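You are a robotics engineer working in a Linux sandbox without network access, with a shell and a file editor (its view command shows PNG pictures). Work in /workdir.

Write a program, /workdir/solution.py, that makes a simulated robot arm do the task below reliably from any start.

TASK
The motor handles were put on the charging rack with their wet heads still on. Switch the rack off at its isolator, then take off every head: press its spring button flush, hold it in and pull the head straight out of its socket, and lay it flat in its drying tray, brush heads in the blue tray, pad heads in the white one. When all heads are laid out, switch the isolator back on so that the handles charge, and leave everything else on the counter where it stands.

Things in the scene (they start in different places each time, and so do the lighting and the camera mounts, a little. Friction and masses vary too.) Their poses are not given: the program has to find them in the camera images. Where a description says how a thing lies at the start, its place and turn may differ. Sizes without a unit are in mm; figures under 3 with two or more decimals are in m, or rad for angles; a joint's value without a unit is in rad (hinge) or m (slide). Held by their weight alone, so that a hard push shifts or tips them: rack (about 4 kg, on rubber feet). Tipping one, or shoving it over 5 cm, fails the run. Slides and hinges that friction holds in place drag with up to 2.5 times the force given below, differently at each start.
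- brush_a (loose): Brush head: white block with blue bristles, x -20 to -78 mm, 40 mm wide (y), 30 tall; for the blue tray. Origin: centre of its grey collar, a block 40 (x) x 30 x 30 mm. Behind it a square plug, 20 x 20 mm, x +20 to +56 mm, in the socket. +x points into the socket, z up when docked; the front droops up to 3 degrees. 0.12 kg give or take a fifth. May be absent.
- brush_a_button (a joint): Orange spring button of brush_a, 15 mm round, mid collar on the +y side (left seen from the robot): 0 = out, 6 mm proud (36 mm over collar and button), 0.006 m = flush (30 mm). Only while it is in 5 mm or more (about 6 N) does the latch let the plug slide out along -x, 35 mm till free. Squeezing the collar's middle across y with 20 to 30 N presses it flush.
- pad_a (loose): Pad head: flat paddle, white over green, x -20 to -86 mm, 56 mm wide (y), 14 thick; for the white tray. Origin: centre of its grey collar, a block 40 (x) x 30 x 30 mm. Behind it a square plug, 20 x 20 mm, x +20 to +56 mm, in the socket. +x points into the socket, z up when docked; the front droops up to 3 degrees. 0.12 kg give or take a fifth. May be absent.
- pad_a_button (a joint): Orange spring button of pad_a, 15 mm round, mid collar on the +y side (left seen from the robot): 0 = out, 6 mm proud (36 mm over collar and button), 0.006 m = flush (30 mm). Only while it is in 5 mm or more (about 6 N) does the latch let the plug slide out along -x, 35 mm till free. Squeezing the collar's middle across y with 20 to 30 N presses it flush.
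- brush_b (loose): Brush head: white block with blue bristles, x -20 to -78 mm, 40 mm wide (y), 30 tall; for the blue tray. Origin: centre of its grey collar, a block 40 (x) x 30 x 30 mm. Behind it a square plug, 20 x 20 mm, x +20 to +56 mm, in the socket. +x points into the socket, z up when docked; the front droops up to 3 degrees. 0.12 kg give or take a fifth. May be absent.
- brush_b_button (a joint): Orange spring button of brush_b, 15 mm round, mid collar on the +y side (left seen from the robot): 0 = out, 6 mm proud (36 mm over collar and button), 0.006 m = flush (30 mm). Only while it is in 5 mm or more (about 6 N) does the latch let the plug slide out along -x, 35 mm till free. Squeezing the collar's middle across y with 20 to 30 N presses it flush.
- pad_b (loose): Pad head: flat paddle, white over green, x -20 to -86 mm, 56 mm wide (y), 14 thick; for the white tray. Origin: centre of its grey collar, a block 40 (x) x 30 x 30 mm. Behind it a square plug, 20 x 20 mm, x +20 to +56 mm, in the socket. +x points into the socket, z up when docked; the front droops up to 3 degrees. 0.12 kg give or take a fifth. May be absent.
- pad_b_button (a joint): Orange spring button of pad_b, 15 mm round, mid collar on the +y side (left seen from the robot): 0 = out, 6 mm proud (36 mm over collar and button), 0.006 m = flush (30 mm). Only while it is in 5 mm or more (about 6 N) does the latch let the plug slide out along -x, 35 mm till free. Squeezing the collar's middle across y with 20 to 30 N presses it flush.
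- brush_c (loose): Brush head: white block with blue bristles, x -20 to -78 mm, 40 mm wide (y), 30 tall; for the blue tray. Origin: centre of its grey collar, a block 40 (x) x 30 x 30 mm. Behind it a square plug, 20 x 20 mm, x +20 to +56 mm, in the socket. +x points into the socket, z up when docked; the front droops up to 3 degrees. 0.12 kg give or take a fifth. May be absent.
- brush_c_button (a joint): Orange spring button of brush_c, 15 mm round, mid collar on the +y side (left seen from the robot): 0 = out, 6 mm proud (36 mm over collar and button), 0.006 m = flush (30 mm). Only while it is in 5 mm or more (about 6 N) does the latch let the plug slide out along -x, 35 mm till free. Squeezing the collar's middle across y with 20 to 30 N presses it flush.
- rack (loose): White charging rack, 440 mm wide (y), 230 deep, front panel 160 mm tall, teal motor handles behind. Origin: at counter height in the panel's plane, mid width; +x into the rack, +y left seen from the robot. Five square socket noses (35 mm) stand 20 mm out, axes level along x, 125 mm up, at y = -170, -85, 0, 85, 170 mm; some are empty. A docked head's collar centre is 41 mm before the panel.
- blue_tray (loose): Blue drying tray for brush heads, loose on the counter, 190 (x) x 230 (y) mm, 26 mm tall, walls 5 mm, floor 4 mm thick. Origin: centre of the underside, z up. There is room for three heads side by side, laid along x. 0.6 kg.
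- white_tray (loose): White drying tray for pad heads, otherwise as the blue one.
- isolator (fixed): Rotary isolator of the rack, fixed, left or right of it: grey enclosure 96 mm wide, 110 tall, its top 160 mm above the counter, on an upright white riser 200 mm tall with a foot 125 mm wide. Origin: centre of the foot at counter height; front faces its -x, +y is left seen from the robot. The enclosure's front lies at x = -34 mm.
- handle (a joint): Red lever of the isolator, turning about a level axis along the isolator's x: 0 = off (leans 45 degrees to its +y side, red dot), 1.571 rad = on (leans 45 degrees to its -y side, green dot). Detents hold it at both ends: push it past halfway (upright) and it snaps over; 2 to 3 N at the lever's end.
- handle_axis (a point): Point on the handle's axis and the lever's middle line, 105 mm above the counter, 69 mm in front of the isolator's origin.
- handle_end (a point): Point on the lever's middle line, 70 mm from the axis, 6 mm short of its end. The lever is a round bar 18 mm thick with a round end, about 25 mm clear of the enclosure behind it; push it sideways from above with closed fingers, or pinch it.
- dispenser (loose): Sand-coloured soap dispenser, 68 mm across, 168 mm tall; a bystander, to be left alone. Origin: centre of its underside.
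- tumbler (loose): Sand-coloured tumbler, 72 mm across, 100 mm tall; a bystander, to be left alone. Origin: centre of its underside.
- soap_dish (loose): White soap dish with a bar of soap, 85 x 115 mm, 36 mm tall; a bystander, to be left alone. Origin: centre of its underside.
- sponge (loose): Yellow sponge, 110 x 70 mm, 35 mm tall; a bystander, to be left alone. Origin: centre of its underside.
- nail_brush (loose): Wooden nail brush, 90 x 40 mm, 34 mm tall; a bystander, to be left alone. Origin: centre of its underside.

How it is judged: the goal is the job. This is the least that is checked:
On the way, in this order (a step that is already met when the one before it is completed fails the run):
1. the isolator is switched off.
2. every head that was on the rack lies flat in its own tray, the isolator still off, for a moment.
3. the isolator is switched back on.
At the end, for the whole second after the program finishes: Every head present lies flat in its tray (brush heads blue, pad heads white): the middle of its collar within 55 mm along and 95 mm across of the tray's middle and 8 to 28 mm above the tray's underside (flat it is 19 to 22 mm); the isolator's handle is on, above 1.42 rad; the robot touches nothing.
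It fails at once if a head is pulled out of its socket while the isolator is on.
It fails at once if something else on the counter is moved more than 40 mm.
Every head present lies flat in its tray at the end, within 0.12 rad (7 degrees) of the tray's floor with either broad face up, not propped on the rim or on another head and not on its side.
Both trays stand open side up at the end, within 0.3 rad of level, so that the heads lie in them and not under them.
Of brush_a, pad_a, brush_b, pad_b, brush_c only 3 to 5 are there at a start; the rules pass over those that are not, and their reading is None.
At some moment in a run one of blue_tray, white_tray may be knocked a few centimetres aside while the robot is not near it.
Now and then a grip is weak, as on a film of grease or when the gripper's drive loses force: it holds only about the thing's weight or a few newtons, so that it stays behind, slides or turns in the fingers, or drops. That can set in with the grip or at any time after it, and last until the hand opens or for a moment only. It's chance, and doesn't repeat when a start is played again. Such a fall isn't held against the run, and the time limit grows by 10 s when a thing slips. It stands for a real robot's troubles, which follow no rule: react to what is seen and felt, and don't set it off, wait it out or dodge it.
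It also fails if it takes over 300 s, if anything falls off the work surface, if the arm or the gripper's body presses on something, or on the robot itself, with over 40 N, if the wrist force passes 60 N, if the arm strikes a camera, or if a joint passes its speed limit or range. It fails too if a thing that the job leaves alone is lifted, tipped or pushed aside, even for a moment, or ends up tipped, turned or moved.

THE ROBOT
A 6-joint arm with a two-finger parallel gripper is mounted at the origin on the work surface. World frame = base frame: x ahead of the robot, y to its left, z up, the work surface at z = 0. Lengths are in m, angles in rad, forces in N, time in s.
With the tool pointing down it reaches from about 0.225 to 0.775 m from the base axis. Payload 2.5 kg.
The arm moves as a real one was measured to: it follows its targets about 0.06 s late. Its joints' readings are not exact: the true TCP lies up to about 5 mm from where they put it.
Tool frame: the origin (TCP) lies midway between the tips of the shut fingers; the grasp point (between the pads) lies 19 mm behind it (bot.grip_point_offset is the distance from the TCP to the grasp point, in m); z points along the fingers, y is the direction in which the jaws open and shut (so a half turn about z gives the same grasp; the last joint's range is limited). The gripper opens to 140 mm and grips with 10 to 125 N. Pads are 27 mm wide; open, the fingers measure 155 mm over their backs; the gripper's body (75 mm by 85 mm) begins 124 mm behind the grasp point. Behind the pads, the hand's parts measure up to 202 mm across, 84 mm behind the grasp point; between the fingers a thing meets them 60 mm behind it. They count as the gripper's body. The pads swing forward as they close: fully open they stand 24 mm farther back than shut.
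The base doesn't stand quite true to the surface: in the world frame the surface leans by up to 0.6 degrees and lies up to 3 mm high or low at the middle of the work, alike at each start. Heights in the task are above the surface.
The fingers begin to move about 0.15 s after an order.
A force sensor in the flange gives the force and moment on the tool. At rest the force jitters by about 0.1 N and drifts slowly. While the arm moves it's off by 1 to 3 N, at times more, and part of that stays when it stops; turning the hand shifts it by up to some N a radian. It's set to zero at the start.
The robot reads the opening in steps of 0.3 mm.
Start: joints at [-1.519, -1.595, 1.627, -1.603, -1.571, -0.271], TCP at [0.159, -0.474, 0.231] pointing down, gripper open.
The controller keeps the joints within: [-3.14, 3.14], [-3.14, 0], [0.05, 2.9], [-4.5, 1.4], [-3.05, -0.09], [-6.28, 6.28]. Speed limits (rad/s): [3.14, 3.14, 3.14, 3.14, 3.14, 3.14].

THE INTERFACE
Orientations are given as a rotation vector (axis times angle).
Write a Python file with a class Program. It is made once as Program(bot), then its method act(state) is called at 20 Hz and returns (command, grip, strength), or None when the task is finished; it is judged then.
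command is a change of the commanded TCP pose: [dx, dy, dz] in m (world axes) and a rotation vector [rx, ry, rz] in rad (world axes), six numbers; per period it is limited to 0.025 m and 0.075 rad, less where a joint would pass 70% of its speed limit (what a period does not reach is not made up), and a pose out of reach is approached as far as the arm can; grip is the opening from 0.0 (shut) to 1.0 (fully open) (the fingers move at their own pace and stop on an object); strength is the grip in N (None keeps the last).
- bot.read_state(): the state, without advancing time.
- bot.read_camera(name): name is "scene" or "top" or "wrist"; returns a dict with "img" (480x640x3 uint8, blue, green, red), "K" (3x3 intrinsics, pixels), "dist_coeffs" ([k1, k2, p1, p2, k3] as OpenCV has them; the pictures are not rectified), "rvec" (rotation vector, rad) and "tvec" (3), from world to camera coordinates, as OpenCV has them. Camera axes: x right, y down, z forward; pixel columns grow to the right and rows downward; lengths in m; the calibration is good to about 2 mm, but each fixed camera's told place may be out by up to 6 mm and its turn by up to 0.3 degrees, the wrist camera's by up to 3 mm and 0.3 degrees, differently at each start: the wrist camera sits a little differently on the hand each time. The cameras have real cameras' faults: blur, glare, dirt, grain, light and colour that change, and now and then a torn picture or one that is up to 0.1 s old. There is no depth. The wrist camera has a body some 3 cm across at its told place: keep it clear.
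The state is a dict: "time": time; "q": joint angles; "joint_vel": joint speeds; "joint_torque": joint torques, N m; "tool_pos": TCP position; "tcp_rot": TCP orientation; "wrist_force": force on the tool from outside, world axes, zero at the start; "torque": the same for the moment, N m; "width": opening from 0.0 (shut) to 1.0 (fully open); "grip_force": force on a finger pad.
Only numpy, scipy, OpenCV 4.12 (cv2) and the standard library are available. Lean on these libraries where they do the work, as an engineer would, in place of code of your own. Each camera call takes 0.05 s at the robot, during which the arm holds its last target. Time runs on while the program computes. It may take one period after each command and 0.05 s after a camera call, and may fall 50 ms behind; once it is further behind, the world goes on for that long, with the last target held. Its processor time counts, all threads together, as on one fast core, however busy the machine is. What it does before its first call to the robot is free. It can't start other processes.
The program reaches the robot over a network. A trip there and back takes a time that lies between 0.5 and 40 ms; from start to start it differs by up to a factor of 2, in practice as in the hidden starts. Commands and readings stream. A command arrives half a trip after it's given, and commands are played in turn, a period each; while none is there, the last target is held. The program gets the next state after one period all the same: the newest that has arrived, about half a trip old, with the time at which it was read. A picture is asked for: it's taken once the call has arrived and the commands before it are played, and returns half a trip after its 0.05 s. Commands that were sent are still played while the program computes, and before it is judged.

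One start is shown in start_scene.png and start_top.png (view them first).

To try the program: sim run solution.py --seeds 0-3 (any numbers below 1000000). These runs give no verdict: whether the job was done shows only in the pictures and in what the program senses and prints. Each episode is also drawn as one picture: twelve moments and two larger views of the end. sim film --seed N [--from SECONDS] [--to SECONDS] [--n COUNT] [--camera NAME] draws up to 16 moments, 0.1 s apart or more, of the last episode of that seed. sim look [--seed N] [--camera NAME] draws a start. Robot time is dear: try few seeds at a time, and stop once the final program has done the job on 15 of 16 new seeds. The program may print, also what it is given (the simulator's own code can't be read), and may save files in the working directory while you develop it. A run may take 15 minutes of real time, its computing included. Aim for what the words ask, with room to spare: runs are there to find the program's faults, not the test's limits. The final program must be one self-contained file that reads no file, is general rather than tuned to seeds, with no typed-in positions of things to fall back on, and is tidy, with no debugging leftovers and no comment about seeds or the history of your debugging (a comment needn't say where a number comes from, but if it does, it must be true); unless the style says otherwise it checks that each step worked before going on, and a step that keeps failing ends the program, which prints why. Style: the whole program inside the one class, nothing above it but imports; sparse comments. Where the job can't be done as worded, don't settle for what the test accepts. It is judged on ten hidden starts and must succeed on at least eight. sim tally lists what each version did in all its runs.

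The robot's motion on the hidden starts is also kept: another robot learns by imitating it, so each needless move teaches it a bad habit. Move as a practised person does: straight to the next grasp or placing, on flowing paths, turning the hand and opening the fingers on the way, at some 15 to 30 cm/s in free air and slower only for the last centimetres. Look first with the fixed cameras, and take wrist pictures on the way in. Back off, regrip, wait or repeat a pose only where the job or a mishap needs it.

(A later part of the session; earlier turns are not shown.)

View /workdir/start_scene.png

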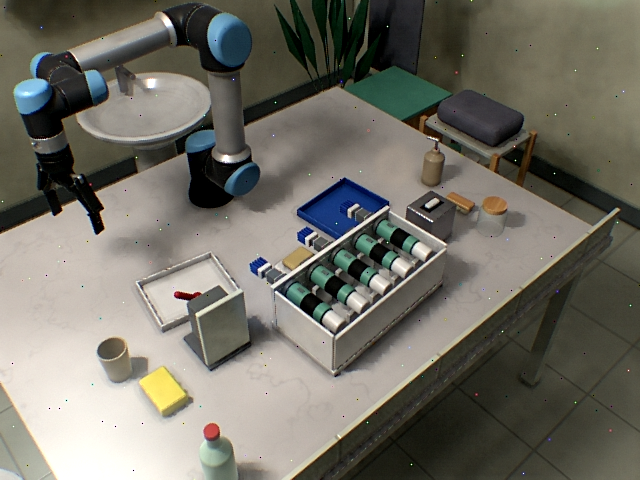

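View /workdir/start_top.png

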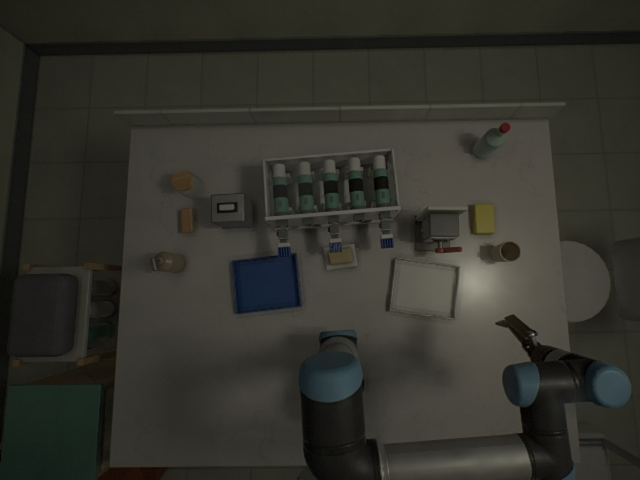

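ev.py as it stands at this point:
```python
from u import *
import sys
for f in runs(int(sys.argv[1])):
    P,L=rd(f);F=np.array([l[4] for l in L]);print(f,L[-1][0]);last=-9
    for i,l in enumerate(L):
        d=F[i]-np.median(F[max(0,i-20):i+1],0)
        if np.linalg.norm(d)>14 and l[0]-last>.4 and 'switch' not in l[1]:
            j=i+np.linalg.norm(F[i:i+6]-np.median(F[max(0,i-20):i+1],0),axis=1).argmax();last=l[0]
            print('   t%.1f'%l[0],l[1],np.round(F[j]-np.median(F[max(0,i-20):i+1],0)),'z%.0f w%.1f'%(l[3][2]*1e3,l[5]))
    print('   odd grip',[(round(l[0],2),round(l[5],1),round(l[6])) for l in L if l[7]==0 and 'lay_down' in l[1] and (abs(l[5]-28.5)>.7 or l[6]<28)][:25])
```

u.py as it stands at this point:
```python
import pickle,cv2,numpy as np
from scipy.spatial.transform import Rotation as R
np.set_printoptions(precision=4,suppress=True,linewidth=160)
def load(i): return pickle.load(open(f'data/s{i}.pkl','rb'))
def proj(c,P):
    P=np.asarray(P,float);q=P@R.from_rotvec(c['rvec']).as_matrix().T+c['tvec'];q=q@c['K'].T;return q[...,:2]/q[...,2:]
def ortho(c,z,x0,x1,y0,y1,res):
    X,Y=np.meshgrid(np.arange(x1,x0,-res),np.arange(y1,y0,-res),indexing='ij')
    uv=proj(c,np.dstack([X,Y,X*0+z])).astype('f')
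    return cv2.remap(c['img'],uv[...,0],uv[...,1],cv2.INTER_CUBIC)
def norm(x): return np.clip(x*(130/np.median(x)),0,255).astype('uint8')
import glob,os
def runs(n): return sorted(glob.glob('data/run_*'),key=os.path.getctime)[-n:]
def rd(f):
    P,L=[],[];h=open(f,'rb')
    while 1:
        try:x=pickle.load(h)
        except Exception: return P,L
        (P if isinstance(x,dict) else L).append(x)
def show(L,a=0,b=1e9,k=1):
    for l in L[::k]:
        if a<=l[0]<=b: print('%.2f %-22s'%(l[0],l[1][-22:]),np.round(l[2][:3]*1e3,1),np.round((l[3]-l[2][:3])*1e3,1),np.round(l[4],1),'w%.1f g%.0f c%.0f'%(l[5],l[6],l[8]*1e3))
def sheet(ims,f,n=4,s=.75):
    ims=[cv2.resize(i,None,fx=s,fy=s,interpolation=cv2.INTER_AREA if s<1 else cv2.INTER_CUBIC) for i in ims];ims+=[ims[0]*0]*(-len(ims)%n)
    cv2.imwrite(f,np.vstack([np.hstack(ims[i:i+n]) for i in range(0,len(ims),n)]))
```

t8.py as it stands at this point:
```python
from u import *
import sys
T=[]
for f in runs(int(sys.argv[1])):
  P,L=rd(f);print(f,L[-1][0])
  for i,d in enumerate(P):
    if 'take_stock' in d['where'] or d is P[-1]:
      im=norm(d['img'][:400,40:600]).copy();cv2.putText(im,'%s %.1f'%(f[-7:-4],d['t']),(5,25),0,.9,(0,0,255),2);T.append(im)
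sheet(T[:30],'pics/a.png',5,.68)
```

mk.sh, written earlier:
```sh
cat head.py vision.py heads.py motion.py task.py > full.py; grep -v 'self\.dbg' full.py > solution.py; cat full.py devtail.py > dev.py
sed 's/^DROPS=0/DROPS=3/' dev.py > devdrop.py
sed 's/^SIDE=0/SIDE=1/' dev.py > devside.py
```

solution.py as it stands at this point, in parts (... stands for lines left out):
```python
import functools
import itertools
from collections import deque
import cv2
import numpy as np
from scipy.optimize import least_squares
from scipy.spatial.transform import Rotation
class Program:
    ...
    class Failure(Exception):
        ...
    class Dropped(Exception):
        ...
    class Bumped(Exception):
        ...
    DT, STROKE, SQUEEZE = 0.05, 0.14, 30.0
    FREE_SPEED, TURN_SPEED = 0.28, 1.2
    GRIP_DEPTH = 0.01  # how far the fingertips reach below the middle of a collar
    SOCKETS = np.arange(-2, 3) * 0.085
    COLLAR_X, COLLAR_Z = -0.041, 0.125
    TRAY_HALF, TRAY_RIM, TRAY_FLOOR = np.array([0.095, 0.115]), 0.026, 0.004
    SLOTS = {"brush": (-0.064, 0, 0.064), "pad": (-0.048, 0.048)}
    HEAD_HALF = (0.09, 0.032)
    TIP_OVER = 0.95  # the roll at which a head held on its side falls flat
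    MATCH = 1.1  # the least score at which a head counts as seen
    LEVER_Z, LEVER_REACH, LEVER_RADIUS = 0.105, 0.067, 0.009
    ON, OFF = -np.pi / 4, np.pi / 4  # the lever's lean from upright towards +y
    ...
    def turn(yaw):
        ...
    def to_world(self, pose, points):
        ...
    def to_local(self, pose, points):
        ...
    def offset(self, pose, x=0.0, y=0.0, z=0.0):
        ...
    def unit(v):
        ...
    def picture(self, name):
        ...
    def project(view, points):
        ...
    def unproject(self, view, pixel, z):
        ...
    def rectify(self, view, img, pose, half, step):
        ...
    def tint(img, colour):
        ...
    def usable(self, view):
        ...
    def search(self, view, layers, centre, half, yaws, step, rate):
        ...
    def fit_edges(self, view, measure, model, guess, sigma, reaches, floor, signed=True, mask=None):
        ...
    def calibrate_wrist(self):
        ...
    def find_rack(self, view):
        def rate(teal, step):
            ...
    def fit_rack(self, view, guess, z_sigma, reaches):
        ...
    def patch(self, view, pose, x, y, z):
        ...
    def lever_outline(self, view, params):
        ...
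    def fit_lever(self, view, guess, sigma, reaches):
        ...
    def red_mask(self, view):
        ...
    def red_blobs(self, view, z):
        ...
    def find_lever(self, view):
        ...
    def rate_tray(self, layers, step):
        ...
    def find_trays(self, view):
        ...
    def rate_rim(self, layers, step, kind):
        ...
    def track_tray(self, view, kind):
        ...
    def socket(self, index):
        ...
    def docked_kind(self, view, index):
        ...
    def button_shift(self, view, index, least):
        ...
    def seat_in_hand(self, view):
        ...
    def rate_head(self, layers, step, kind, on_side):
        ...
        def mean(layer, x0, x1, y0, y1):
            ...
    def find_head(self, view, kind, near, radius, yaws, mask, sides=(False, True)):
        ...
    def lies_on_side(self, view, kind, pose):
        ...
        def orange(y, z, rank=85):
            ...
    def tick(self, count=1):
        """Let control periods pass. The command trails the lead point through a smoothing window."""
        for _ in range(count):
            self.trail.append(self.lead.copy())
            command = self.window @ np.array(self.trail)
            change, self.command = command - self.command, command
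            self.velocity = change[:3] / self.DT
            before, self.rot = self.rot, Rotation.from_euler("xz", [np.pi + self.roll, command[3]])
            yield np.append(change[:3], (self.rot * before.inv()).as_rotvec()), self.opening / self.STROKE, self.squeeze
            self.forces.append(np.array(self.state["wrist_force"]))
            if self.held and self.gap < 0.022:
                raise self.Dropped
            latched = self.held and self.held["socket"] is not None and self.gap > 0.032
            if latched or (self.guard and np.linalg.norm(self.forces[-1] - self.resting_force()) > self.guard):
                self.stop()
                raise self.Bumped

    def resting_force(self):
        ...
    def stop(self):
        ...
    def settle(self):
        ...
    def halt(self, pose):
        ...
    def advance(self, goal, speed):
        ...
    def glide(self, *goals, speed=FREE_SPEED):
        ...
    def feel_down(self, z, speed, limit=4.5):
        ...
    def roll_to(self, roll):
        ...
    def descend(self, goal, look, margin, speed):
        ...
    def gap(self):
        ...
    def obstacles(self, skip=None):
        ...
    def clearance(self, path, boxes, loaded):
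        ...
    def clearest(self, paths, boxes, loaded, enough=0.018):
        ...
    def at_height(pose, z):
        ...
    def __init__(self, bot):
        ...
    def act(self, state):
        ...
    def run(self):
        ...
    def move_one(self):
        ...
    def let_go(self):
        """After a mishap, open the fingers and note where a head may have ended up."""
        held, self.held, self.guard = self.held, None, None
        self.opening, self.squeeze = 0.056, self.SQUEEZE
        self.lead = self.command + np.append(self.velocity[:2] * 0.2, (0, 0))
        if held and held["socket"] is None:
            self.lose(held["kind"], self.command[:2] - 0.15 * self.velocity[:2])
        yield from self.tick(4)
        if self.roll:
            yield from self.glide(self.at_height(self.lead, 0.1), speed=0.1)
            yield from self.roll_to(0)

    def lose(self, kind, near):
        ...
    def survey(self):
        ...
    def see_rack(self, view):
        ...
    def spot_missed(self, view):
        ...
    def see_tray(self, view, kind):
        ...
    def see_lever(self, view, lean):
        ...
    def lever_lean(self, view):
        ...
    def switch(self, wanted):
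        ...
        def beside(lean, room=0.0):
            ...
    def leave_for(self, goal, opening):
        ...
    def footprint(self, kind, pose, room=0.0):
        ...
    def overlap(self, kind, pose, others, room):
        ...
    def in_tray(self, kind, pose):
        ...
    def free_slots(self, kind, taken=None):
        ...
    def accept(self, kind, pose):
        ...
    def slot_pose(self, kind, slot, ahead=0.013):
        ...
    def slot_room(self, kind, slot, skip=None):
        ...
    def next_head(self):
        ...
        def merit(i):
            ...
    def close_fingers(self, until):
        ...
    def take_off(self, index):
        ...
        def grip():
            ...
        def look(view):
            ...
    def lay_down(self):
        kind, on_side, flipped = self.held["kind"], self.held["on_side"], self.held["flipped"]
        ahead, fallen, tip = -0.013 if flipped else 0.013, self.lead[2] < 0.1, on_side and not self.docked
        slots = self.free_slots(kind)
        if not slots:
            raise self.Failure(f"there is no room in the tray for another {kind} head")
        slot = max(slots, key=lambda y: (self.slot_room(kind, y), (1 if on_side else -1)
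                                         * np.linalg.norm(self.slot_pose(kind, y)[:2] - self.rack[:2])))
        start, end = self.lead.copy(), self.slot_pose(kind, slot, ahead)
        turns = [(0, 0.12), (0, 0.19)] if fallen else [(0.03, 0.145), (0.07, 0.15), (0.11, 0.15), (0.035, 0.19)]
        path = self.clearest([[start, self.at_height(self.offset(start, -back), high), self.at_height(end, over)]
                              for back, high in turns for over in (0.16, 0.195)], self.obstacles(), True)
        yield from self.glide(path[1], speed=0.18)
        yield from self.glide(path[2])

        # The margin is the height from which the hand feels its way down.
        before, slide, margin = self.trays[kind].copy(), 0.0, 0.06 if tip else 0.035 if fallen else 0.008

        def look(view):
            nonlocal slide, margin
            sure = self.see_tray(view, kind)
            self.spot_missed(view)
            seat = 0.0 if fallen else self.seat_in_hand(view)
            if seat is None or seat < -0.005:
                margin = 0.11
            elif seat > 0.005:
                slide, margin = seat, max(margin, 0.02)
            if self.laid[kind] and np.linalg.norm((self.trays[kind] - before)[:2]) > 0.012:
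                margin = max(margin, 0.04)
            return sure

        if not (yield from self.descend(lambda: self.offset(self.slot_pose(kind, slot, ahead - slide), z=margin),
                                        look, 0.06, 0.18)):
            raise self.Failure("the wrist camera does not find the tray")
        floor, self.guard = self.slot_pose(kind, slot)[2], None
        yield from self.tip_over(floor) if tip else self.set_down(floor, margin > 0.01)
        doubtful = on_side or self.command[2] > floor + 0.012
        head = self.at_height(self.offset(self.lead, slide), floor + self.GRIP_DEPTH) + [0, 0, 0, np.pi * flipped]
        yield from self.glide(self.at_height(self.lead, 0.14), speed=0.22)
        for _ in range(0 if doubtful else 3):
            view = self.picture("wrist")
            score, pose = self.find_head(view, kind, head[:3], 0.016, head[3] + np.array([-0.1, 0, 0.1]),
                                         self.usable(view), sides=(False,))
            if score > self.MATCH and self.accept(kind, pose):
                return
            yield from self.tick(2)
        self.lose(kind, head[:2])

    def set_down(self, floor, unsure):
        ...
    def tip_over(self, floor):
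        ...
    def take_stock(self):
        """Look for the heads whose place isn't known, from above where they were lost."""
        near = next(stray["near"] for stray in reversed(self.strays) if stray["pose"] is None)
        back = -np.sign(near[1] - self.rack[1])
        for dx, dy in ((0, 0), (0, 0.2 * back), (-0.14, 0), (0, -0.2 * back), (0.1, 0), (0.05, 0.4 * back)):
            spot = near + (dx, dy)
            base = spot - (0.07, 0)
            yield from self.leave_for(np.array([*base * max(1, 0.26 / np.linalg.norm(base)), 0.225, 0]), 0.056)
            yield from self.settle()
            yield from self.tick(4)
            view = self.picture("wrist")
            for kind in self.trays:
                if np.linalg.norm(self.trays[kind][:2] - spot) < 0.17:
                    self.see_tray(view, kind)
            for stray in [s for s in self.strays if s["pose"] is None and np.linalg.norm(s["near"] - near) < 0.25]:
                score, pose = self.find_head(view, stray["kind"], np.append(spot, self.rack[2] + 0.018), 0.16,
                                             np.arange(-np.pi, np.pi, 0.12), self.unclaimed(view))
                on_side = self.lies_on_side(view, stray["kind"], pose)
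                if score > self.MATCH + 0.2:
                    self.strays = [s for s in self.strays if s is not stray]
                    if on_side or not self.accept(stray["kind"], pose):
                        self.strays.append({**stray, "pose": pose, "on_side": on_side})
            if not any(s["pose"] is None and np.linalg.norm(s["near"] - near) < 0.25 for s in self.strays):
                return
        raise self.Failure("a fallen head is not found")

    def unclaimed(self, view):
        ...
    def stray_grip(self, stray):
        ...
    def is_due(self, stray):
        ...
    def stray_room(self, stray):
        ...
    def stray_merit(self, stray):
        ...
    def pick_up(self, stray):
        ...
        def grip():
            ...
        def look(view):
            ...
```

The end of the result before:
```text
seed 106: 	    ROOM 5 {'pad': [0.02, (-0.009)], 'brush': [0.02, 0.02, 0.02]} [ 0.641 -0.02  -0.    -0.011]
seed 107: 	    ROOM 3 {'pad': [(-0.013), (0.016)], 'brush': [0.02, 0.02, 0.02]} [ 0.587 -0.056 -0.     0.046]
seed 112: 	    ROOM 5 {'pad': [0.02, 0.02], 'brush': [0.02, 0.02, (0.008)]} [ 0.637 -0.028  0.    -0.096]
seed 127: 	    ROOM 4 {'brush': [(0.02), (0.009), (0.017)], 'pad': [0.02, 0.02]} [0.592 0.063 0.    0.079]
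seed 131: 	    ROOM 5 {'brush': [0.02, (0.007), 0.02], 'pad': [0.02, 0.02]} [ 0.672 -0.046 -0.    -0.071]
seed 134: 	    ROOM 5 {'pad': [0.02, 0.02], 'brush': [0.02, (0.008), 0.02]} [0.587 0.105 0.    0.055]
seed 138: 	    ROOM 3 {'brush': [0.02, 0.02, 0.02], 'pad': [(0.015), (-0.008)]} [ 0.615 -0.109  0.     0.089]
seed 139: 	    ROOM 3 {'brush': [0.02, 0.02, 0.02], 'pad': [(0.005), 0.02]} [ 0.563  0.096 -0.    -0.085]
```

```bash
cd /workdir; sed -i "s/^VERB=.*/VERB=('switch','lay_down','look')/" devtail.py; sh mk.sh; sim run dev.py --seeds 106,107,138,139,110,115,127,136 | grep -v drawn; python3 ev.py 8; sim tally | tail -5
```

```text
seed 106: ran (44.82 s, 0.1 s of it while the program computed)
  peaks (forces smoothed over 0.04 s; joint_speed as a share of its limit): {'wrist_N': 32.16, 'joint_speed': 0.44}
  printed:
      5.8 switch 0.824
      11.2 lay_down touch 7.2 brush 0.000 0.008
      11.8 lay_down 2.265
      17.5 lay_down touch 8.1 brush 0.000 0.008
      18.1 lay_down 2.218
      24.6 lay_down touch 6.0 brush 0.000 0.008
      25.2 lay_down 2.207
      32.0 lay_down touch 6.0 pad 0.000 0.008
      32.6 lay_down 1.921
      37.4 lay_down touch 6.0 pad 0.000 0.008
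      38.0 lay_down 1.912
      42.9 switch -0.824
    data/run_221600144.pkl 26 pics
seed 107: ran (30.38 s, 0.07 s of it while the program computed)
  peaks (forces smoothed over 0.04 s; joint_speed as a share of its limit): {'wrist_N': 16.18, 'joint_speed': 0.41}
  printed:
      4.1 switch 0.785
      11.1 lay_down touch 11.8 brush 0.000 0.008
      11.7 lay_down 1.918
      17.8 lay_down touch 6.0 brush 0.000 0.008
      18.4 lay_down 2.066
      24.6 lay_down touch 6.0 pad 0.000 0.008
      25.2 lay_down 1.444
      28.4 switch -0.793
    data/run_221600155.pkl 21 pics
seed 138: ran (32.46 s, 0.12 s of it while the program computed)
  peaks (forces smoothed over 0.04 s; joint_speed as a share of its limit): {'wrist_N': 13.01, 'joint_speed': 0.24}
  printed:
      5.5 switch 0.821
      10.8 lay_down touch 7.1 brush 0.000 0.008
      11.4 lay_down 2.098
      18.4 lay_down touch 6.0 brush 0.000 0.008
      19.0 lay_down 2.136
      25.3 lay_down touch 6.0 pad 0.000 0.008
      25.9 lay_down 1.300
      30.5 switch -0.803
    data/run_221600251.pkl 20 pics
seed 139: ran (30.73 s, 0.12 s of it while the program computed)
  peaks (forces smoothed over 0.04 s; joint_speed as a share of its limit): {'wrist_N': 12.1, 'joint_speed': 0.28}
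  printed:
      4.1 switch 0.845
      10.3 lay_down touch 6.0 pad 0.000 0.008
      10.9 lay_down 1.559
      17.4 lay_down touch 6.0 brush 0.000 0.008
      18.0 lay_down 1.982
      24.8 lay_down touch 7.0 brush 0.000 0.008
      25.4 lay_down 2.277
      28.8 switch -0.778
    data/run_221600310.pkl 21 pics
seed 110: ran (47.6 s, 0.09 s of it while the program computed)
  peaks (forces smoothed over 0.04 s; joint_speed as a share of its limit): {'wrist_N': 17.87, 'joint_speed': 0.23}
  printed:
      4.0 switch 0.843
      11.0 lay_down touch 6.0 brush 0.000 0.008
      11.6 lay_down 2.329
      17.0 lay_down touch 8.2 brush 0.000 0.008
      17.6 lay_down 2.384
      24.6 lay_down touch 6.0 pad 0.000 0.008
      25.2 lay_down 1.880
      32.3 lay_down touch 5.0 pad 0.010 0.020
      32.9 lay_down 1.919
      40.0 lay_down touch 6.0 brush 0.000 0.008
      40.6 lay_down 2.371
      45.7 switch -0.809
    data/run_221648308.pkl 29 pics
seed 115: ran (38.92 s, 0.1 s of it while the program computed)
  peaks (forces smoothed over 0.04 s; joint_speed as a share of its limit): {'wrist_N': 12.67, 'joint_speed': 0.29}
  printed:
      5.9 switch 0.784
      11.6 lay_down touch 6.0 pad 0.000 0.008
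      12.2 lay_down 1.818
      19.3 lay_down touch 7.1 brush 0.000 0.008
      19.9 lay_down 2.166
      25.2 lay_down touch 10.1 brush 0.000 0.008
      25.8 lay_down 2.139
      32.9 lay_down touch 6.0 pad 0.000 0.008
      33.5 lay_down 1.838
      37.0 switch -0.776
    data/run_221648740.pkl 24 pics
seed 127: ran (40.13 s, 1.05 s of it while the program computed)
  peaks (forces smoothed over 0.04 s; joint_speed as a share of its limit): {'wrist_N': 14.9, 'joint_speed': 0.36}
  printed:
      6.2 switch 0.801
      13.1 lay_down touch 6.0 pad 0.000 0.008
      13.7 lay_down 1.716
      19.0 lay_down touch 6.0 pad 0.000 0.008
      19.6 lay_down 1.671
      26.2 lay_down touch 12.5 brush 0.000 0.008
      27.8 take_stock brush 2.250 [ 0.4152  0.2696  0.0185 -0.1116] False 0.006 0.460
      33.7 lay_down touch 7.4 brush 0.000 0.008
      34.3 lay_down 2.264
      38.2 switch -0.818
    data/run_221649380.pkl 24 pics
seed 136: ran (30.3 s, 0.1 s of it while the program computed)
  peaks (forces smoothed over 0.04 s; joint_speed as a share of its limit): {'wrist_N': 15.42, 'joint_speed': 0.2}
  printed:
      4.2 switch 0.812
      9.5 lay_down touch 6.0 pad 0.000 0.008
      10.1 lay_down 1.692
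      16.7 lay_down touch 7.1 brush 0.000 0.008
      17.3 lay_down 2.219
      23.1 lay_down touch 6.0 brush 0.000 0.008
      23.8 lay_down 2.200
      28.4 switch -0.790
    data/run_221666890.pkl 21 pics
8 run
data/run_221600310.pkl 29.2917
   odd grip []
data/run_221600251.pkl 31.0
   odd grip []
data/run_221600155.pkl 28.9167
   odd grip []
data/run_221600144.pkl 43.375
   t10.9 move_one/lay_down/lay_down/set_down [-14.  -5.  36.] z17 w28.5
   odd grip []
data/run_221648740.pkl 37.45
   t11.4 move_one/lay_down/lay_down/set_down [-3. -3. 14.] z15 w28.8
   odd grip []
data/run_221649380.pkl 38.6917
   odd grip [(24.46, 29.3, 15)]
data/run_221666890.pkl 28.8417
   odd grip []
data/run_221648308.pkl 46.15
   t16.9 move_one/lay_down/lay_down/set_down [-1. -2. 17.] z18 w28.8
   odd grip []
version 10, dev.py: 4 runs, on seeds 16-19; peak wrist force 19 N, highest fall 2 mm, largest shift of a thing to be left alone 0 mm
version 11, look.py: 40 runs, on seeds 100-139; peak wrist force 0 N, highest fall 0 mm, largest shift of a thing to be left alone 0 mm
version 12, look.py: 40 runs, on seeds 100-139; peak wrist force 0 N, highest fall 0 mm, largest shift of a thing to be left alone 0 mm
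version 13, dev.py: 8 runs, on seeds 106-107,110,115,127,136,138-139; peak wrist force 32 N, highest fall 2 mm, largest shift of a thing to be left alone 0 mm
The program as it stands hasn't run.
```

```bash
cd /workdir; python3 -c "
from u import *
P,L=rd('data/run_221600144.pkl');show(L,10.6,11.25)
for d in P[4:12]:print(d['t'],d['where'],d['rack'],d['trays']['brush'])
P,L=rd('data/run_221649380.pkl');show(L,25.5,26.3)"
```

```text
10.60 own/set_down/feel_down [357.9 200.9  35.2] [ 0.4 -1.3 20.9] [-2.1 -2.5 -0.6] w28.5 g32 c0
10.65 own/set_down/feel_down [357.8 201.4  28.3] [ 0.3 -1.1 19. ] [-1.5 -1.3 -1. ] w28.5 g32 c1
10.70 own/set_down/feel_down [357.7 201.7  22.8] [ 0.2 -1.  16. ] [-1.4 -2.4 -1.7] w28.5 g32 c0
10.75 own/set_down/feel_down [357.6 201.9  19.1] [ 0.  -0.8 12.2] [-0.9 -3.  -1.9] w28.5 g32 c0
10.80 own/set_down/feel_down [357.6 202.   17. ] [-0.2 -0.5  8.2] [-2.2 -1.9 -2.9] w28.5 g32 c0
10.85 own/set_down/feel_down [357.6 202.   16. ] [-0.3 -0.3  4.7] [-2.  -4.2  0.1] w28.5 g32 c0
10.90 own/set_down/feel_down [357.6 202.   15.7] [-0.  -0.3  2.3] [-0.9 -4.2  2.9] w28.5 g32 c0
10.95 down/lay_down/set_down [357.9 201.9  16.7] [0. 0. 0.] [-12.1  -7.2  30.8] w28.5 g35 c0
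11.00 down/lay_down/set_down [357.9 201.9  16.7] [ 0.2  0.  -0.1] [-16.5  -7.8  36.3] w28.5 g36 c0
11.05 down/lay_down/set_down [357.9 201.9  16.7] [ 0.1 -0.   0.1] [-3.7 -3.8  1.8] w28.5 g32 c0
11.10 down/lay_down/set_down [357.9 201.9  16.7] [ 0.1 -0.   0.1] [-3.3 -3.7  1.7] w28.5 g32 c0
11.15 ay_down/lay_down/glide [357.9 201.9  16.9] [ 0.1  0.  -0.1] [-3.  -0.5 -0. ] w34.5 g4 c0
11.20 ay_down/lay_down/glide [357.9 201.9  17.9] [-0.  -0.  -1.2] [-2.7 -3.2  0.7] w46.0 g0 c0
11.25 ay_down/lay_down/glide [357.9 201.9  20.3] [-0.1 -0.  -3.5] [-2.4 -2.9  0.2] w47.9 g0 c0
3.8167 switch/descend [ 0.6413 -0.0196 -0.0001 -0.0111] [ 0.3567  0.26    0.     -0.165 ]
5.7833 switch [ 0.6413 -0.0196 -0.0001 -0.0111] [ 0.3567  0.26    0.     -0.165 ]
7.05 move_one/take_off/descend [ 0.6413 -0.0196 -0.0001 -0.0111] [ 0.3567  0.26    0.     -0.165 ]
7.2167 move_one/take_off/descend [ 0.6426 -0.0213  0.005  -0.0107] [ 0.3567  0.26    0.     -0.165 ]
9.9833 move_one/lay_down/lay_down/descend [ 0.6426 -0.0211  0.0048 -0.0105] [ 0.3567  0.26    0.     -0.165 ]
11.75 move_one/lay_down/lay_down [ 0.6426 -0.0211  0.0048 -0.0105] [ 0.3559  0.2654  0.0005 -0.1797]
13.275 move_one/take_off/descend [ 0.6426 -0.0211  0.0048 -0.0105] [ 0.3559  0.2654  0.0005 -0.1797]
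16.3917 move_one/lay_down/lay_down/descend [ 0.6427 -0.0216  0.0039 -0.0104] [ 0.3559  0.2654  0.0005 -0.1797]
25.53 _down/lay_down/descend [411.2 277.9  69.2] [-1.2  0.9 22. ] [-1.5 -1.7 -1.9] w28.5 g38 c0
25.58 _down/lay_down/descend [411.6 277.5  60.2] [-1.2  0.9 22. ] [-1.1 -1.3 -1.8] w28.5 g38 c1
25.63 _down/lay_down/descend [412.1 277.1  51.2] [-1.2  0.9 22. ] [-0.8 -2.1 -1.6] w28.5 g38 c0
25.68 own/set_down/feel_down [412.6 276.8  42.4] [-1.2  0.9 21.8] [-1.6 -1.8 -1.7] w28.5 g38 c0
25.73 own/set_down/feel_down [413.  276.4  34.1] [-1.1  0.8 21.1] [ 0.  -0.9 -1.1] w28.5 g38 c0
25.78 own/set_down/feel_down [413.4 276.1  26.9] [-1.1  0.8 19.4] [-0.4 -2.4 -1.7] w28.5 g38 c0
25.83 own/set_down/feel_down [413.6 275.9  21.3] [-1.   0.6 16.5] [ 0.2 -2.  -0.9] w28.5 g38 c0
25.88 own/set_down/feel_down [413.8 275.8  17.3] [-0.9  0.4 12.8] [ 0.9 -2.5 -2.1] w28.5 g38 c0
25.93 own/set_down/feel_down [413.9 275.7  14.9] [-0.7  0.2  8.8] [ 1.9 -1.7  2. ] w28.5 g39 c0
25.98 down/lay_down/set_down [414.  275.8  19.3] [0. 0. 0.] [ 3.4 -2.   3.5] w28.5 g39 c0
26.03 down/lay_down/set_down [414.  275.8  19.3] [ 0.3 -0.1 -2.7] [ 3.1 -1.8  1.4] w28.5 g39 c0
26.08 down/lay_down/set_down [414.  275.8  19.3] [-0.2 -0.2 -2. ] [-2.1 -3.6 -2.2] w28.5 g38 c1
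26.13 down/lay_down/set_down [414.  275.8  19.3] [-0.  -0.1 -0.4] [-0.7 -3.4 -0.7] w28.5 g38 c1
26.18 ay_down/lay_down/glide [414.  275.8  19.6] [ 0.   0.  -0.3] [-1.3  0.  -1.7] w34.2 g4 c0
26.23 ay_down/lay_down/glide [414.  275.8  20.5] [ 0.   0.  -1.2] [-0.9 -3.  -0.5] w46.0 g0 c0
26.28 ay_down/lay_down/glide [414.  275.8  22.9] [-0.1 -0.  -3.5] [-0.3 -3.  -0.9] w47.9 g0 c0
```

```bash
cd /workdir; grep -n -A16 "def set_down" dev.py; grep -n -A12 "def feel_down" dev.py;  python3 -c "
from u import *
P,L=rd('data/run_221649380.pkl')
for d in P:
  if 23<d['t']<28:print(d['t'],d['where'],d['trays']['brush'])"
```

```text
907:    def set_down(self, floor, unsure):
908-        if not unsure:
909-            unsure = (yield from self.feel_down(floor + 0.006, 0.01, 4)) and self.command[2] > floor + 0.01
910-        if unsure:
911-            self.squeeze = 12  # lets a head that sits askew give way
912-            if self.lead[2] < floor + 0.045 or not (yield from self.feel_down(floor + 0.04, 0.05, 10)):
913-                yield from self.feel_down(floor + 0.005, 0.018, 8)
914-        self.opening, self.held = 0.048, None
915-        for _ in range(20):
916-            yield from self.tick()
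917-            if self.gap > 0.033:
918-                break
919-        self.squeeze = self.SQUEEZE
920-
921-    def tip_over(self, floor):
922-        """Stand a head on its edge, past its balance, and draw the lower finger out from under it."""
923-        yield from self.roll_to(np.copysign(self.TIP_OVER, self.lead[1]))
487:    def feel_down(self, z, speed, limit=4.5):
488-        """Creep down to z; True if something is touched on the way."""
489-        rest, bottom = self.resting_force(), self.at_height(self.lead, z)
490-        while self.command[2] > z + 3e-4:
491-            self.advance(bottom, speed)
492-            yield from self.tick()
493-            if (self.forces[-1] - rest)[2] > limit:
494-                self.stop()
495-                return True
496-        return False
497-
498-    def roll_to(self, roll):
499-        start = self.roll
24.9083 move_one/lay_down/lay_down/descend [ 0.3885  0.2162  0.     -0.09  ]
27.7833 move_one/take_stock [ 0.3948  0.2112 -0.0022 -0.0946]
```

```bash
cd /workdir; python3 - <<'E'
def rep(a,b):
    global s
    assert a in s,a
    s=s.replace(a,b)
s=open('task.py').read()
rep("self.feel_down(floor + 0.006, 0.01, 4)) and self.command[2] > floor + 0.01","self.feel_down(floor + 0.006, 0.016, 4)) and self.lead[2] > floor + 0.011")
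rep("0.035 if fallen else 0.008","0.035 if fallen else 0.012")
rep("margin > 0.01)","margin > 0.015)")
rep("self.command[2] > floor + 0.012","self.lead[2] > floor + 0.02")
rep("        self.lead = self.command + np.append(self.velocity[:2] * 0.2, (0, 0))\n","")
rep("if score > self.MATCH + 0.2:","if score > self.MATCH + (0 if np.linalg.norm(pose[:2] - stray[\"near\"]) < 0.012 else 0.2):")
open('task.py','w').write(s)
s=open('motion.py').read()
rep("                raise self.Dropped","                self.lead = self.command + np.append(self.velocity[:2] * 0.2, (0, 0))\n                raise self.Dropped")
open('motion.py','w').write(s)
E
sh mk.sh; wc -l solution.py; sim run devdrop.py --seeds 20-23 | grep -v drawn; python3 ev.py 4 | grep -v odd; python3 t8.py 4
```

View /workdir/pics/a.png

```text
1010 solution.py
seed 20: ran (67.02 s, 5.03 s of it while the program computed)
  peaks (forces smoothed over 0.04 s; joint_speed as a share of its limit): {'wrist_N': 53.43, 'joint_speed': 0.51}
  printed:
      5.9 switch 0.848
      12.8 lay_down touch 6.0 pad 0.000 0.012
      13.4 lay_down 1.824
      forced drop 17.675 [ 0.4068 -0.1563  0.074 ]
      18.3 lay_down touch 12.0 pad 0.000 0.012
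      18.8 lay_down 1.785
      forced drop 23.6083 [0.3937 0.2882 0.1943]
    Dropped at 24.0 s
      25.3 take_stock brush 2.246 [0.395  0.3057 0.0202 0.2484] False 0.021 0.665
      32.6 lay_down touch 8.9 brush 0.000 0.012
      33.2 lay_down 2.224
      forced drop 36.8917 [0.4988 0.0674 0.1245]
    Dropped at 37.3 s
      38.6 take_stock brush 2.116 [0.4412 0.2462 0.0214 0.3984] True 0.011 0.085
      40.4 look refine 2.226 [0.4401 0.25   0.0214 0.3284] True 0.012 0.078
      52.4 lay_down touch 87.7 brush 0.000 0.060
      53.6 take_stock brush 2.261 [0.3518 0.4271 0.0214 0.3084] False 0.016 0.522
      53.6 take_stock brush 2.194 [0.3963 0.3054 0.0214 0.2784] False 0.022 0.610
      53.6 take_stock brush 2.049 [0.3714 0.3402 0.0214 0.0084] False 0.015 0.601
      56.8 look refine 2.285 [0.3714 0.3402 0.0214 0.0084] False 0.023 0.637
    Bumped at 59.1 s
      60.6 take_stock brush 2.299 [0.3685 0.3499 0.0214 0.0684] False 0.019 0.620
      65.1 switch -0.822
    data/run_221784065.pkl 30 pics
seed 21: ran (57.67 s, 2.62 s of it while the program computed)
  peaks (forces smoothed over 0.04 s; joint_speed as a share of its limit): {'wrist_N': 13.47, 'joint_speed': 0.48}
  printed:
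      6.2 switch 0.846
      forced drop 11.4167 [ 0.4945 -0.159   0.1939]
    Dropped at 11.8 s
      13.0 take_stock brush 2.429 [ 0.4876 -0.3269  0.0244  0.0084] True 0.632 -0.057
      14.7 look refine 2.555 [ 0.4896 -0.3269  0.0244 -0.0216] True 0.633 -0.288
      forced drop 17.85 [ 0.4893 -0.3267  0.0495]
    Dropped at 18.2 s
      19.5 take_stock brush 2.382 [ 0.486  -0.3089  0.0244 -0.4716] True 0.624 -0.005
      21.2 look refine 2.631 [ 0.4869 -0.3072  0.0244 -0.4716] True 0.636 -0.412
      forced drop 24.7667 [ 0.4857 -0.31    0.1096]
    Dropped at 25.2 s
      26.4 take_stock brush 2.332 [ 0.4936 -0.3187  0.0244 -0.8616] False 0.002 0.493
      28.4 look refine 2.441 [ 0.4936 -0.3187  0.0244 -0.8616] False 0.007 0.517
      35.6 lay_down touch 5.0 brush 0.000 0.035
      36.2 lay_down 2.224
      42.1 lay_down touch 6.0 brush 0.000 0.012
      42.7 lay_down 2.305
      49.3 lay_down touch 8.4 brush 0.000 0.012
      49.9 lay_down 2.351
      55.8 switch -0.797
    data/run_221783829.pkl 28 pics
seed 22: ran (30.47 s, 6.19 s of it while the program computed)
  peaks (forces smoothed over 0.04 s; joint_speed as a share of its limit): {'wrist_N': 10.38, 'joint_speed': 0.24}
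  printed:
      4.4 switch 0.824
      forced drop 8.425 [0.4861 0.034  0.1922]
    Dropped at 8.8 s
      10.0 take_stock brush 1.906 [0.4547 0.1905 0.0169 2.1984] True 0.021 0.017
      forced drop 14.2417 [0.5547 0.1639 0.121 ]
    Dropped at 14.6 s
      15.7 take_stock pad 1.150 [ 0.4846  0.0272  0.0202 -3.0816] False 0.023 0.099
      18.2 take_stock pad 0.967 [ 0.4828  0.0171  0.0202 -3.1116] False 0.027 0.115
      20.5 take_stock pad 1.122 [0.4237 0.0144 0.0202 1.4184] False 0.023 0.120
      22.9 take_stock pad 1.270 [0.5526 0.2667 0.0202 0.0384] False 0.011 0.066
      25.2 take_stock pad 0.932 [ 0.5492  0.204   0.0202 -1.5516] False 0.085 0.069
      28.2 take_stock pad 1.001 [ 0.7259 -0.3143  0.0202 -1.5516] False 0.014 0.037
    Stopped: a fallen head is not found
    data/run_221783829.pkl 17 pics
seed 23: ran (71.77 s, 2.53 s of it while the program computed)
  peaks (forces smoothed over 0.04 s; joint_speed as a share of its limit): {'wrist_N': 13.13, 'joint_speed': 0.42}
  printed:
      4.2 switch 0.852
      forced drop 7.8667 [ 0.3657 -0.2359  0.1544]
    Dropped at 8.3 s
      9.6 take_stock pad 2.490 [ 0.3935 -0.3051  0.0199  1.1484] False 0.006 0.539
      11.7 look refine 2.298 [ 0.3953 -0.3059  0.0199  1.0884] False 0.004 0.571
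      forced drop 16.1583 [ 0.3944 -0.3045  0.106 ]
    Dropped at 16.6 s
      18.0 take_stock pad 2.519 [ 0.3501 -0.2754  0.0199  0.7884] False 0.007 0.523
      19.8 look refine 2.266 [ 0.3515 -0.2768  0.0199  0.7884] False 0.004 0.508
      forced drop 23.7083 [ 0.3513 -0.2765  0.0176]
    Dropped at 24.1 s
      25.7 take_stock pad 2.513 [ 0.3427 -0.2661  0.0199  0.8184] False 0.008 0.553
      27.5 look refine 2.199 [ 0.3442 -0.2675  0.0199  0.8484] False 0.005 0.511
      35.1 lay_down touch 5.0 pad 0.000 0.035
      35.7 lay_down 1.985
      42.6 lay_down touch 5.0 pad 0.000 0.040
      43.2 lay_down 1.758
      50.2 lay_down touch 6.0 brush 0.000 0.012
      50.8 lay_down 2.266
      56.5 lay_down touch 7.9 brush 0.000 0.012
      57.1 lay_down 2.295
      63.9 lay_down touch 6.9 brush 0.000 0.012
      64.5 lay_down 2.269
      69.9 switch -0.814
    data/run_221784133.pkl 36 pics
4 run
data/run_221648308.pkl 46.15
   t16.9 move_one/lay_down/lay_down/set_down [-1. -2. 17.] z18 w28.8
data/run_221783829.pkl 2.2917
data/run_221784065.pkl 65.575
   t18.0 move_one/lay_down/lay_down/set_down/feel_down [-7.  7. 35.] z24 w28.5
   t32.4 move_one/lay_down/lay_down/set_down [-10.  -8.  33.] z20 w28.2
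   t42.9 move_one/pick_up/close_fingers/settle [-13.  -6.  34.] z28 w58.1
   t49.6 move_one/lay_down/lay_down/tip_over [-5.  7. 22.] z35 w32.9
   t58.6 move_one/pick_up/close_fingers/settle [-12. -13.  49.] z37 w58.1
   t59.3 move_one/take_stock/leave_for/glide [ -1. -10.  11.] z39 w18.1
data/run_221784133.pkl 70.325
   t23.5 move_one/lay_down/lay_down/glide [-2.  3. 14.] z13 w28.8
data/run_221648308.pkl 46.15
data/run_221783829.pkl 2.2917
data/run_221784065.pkl 65.575
data/run_221784133.pkl 70.325
```

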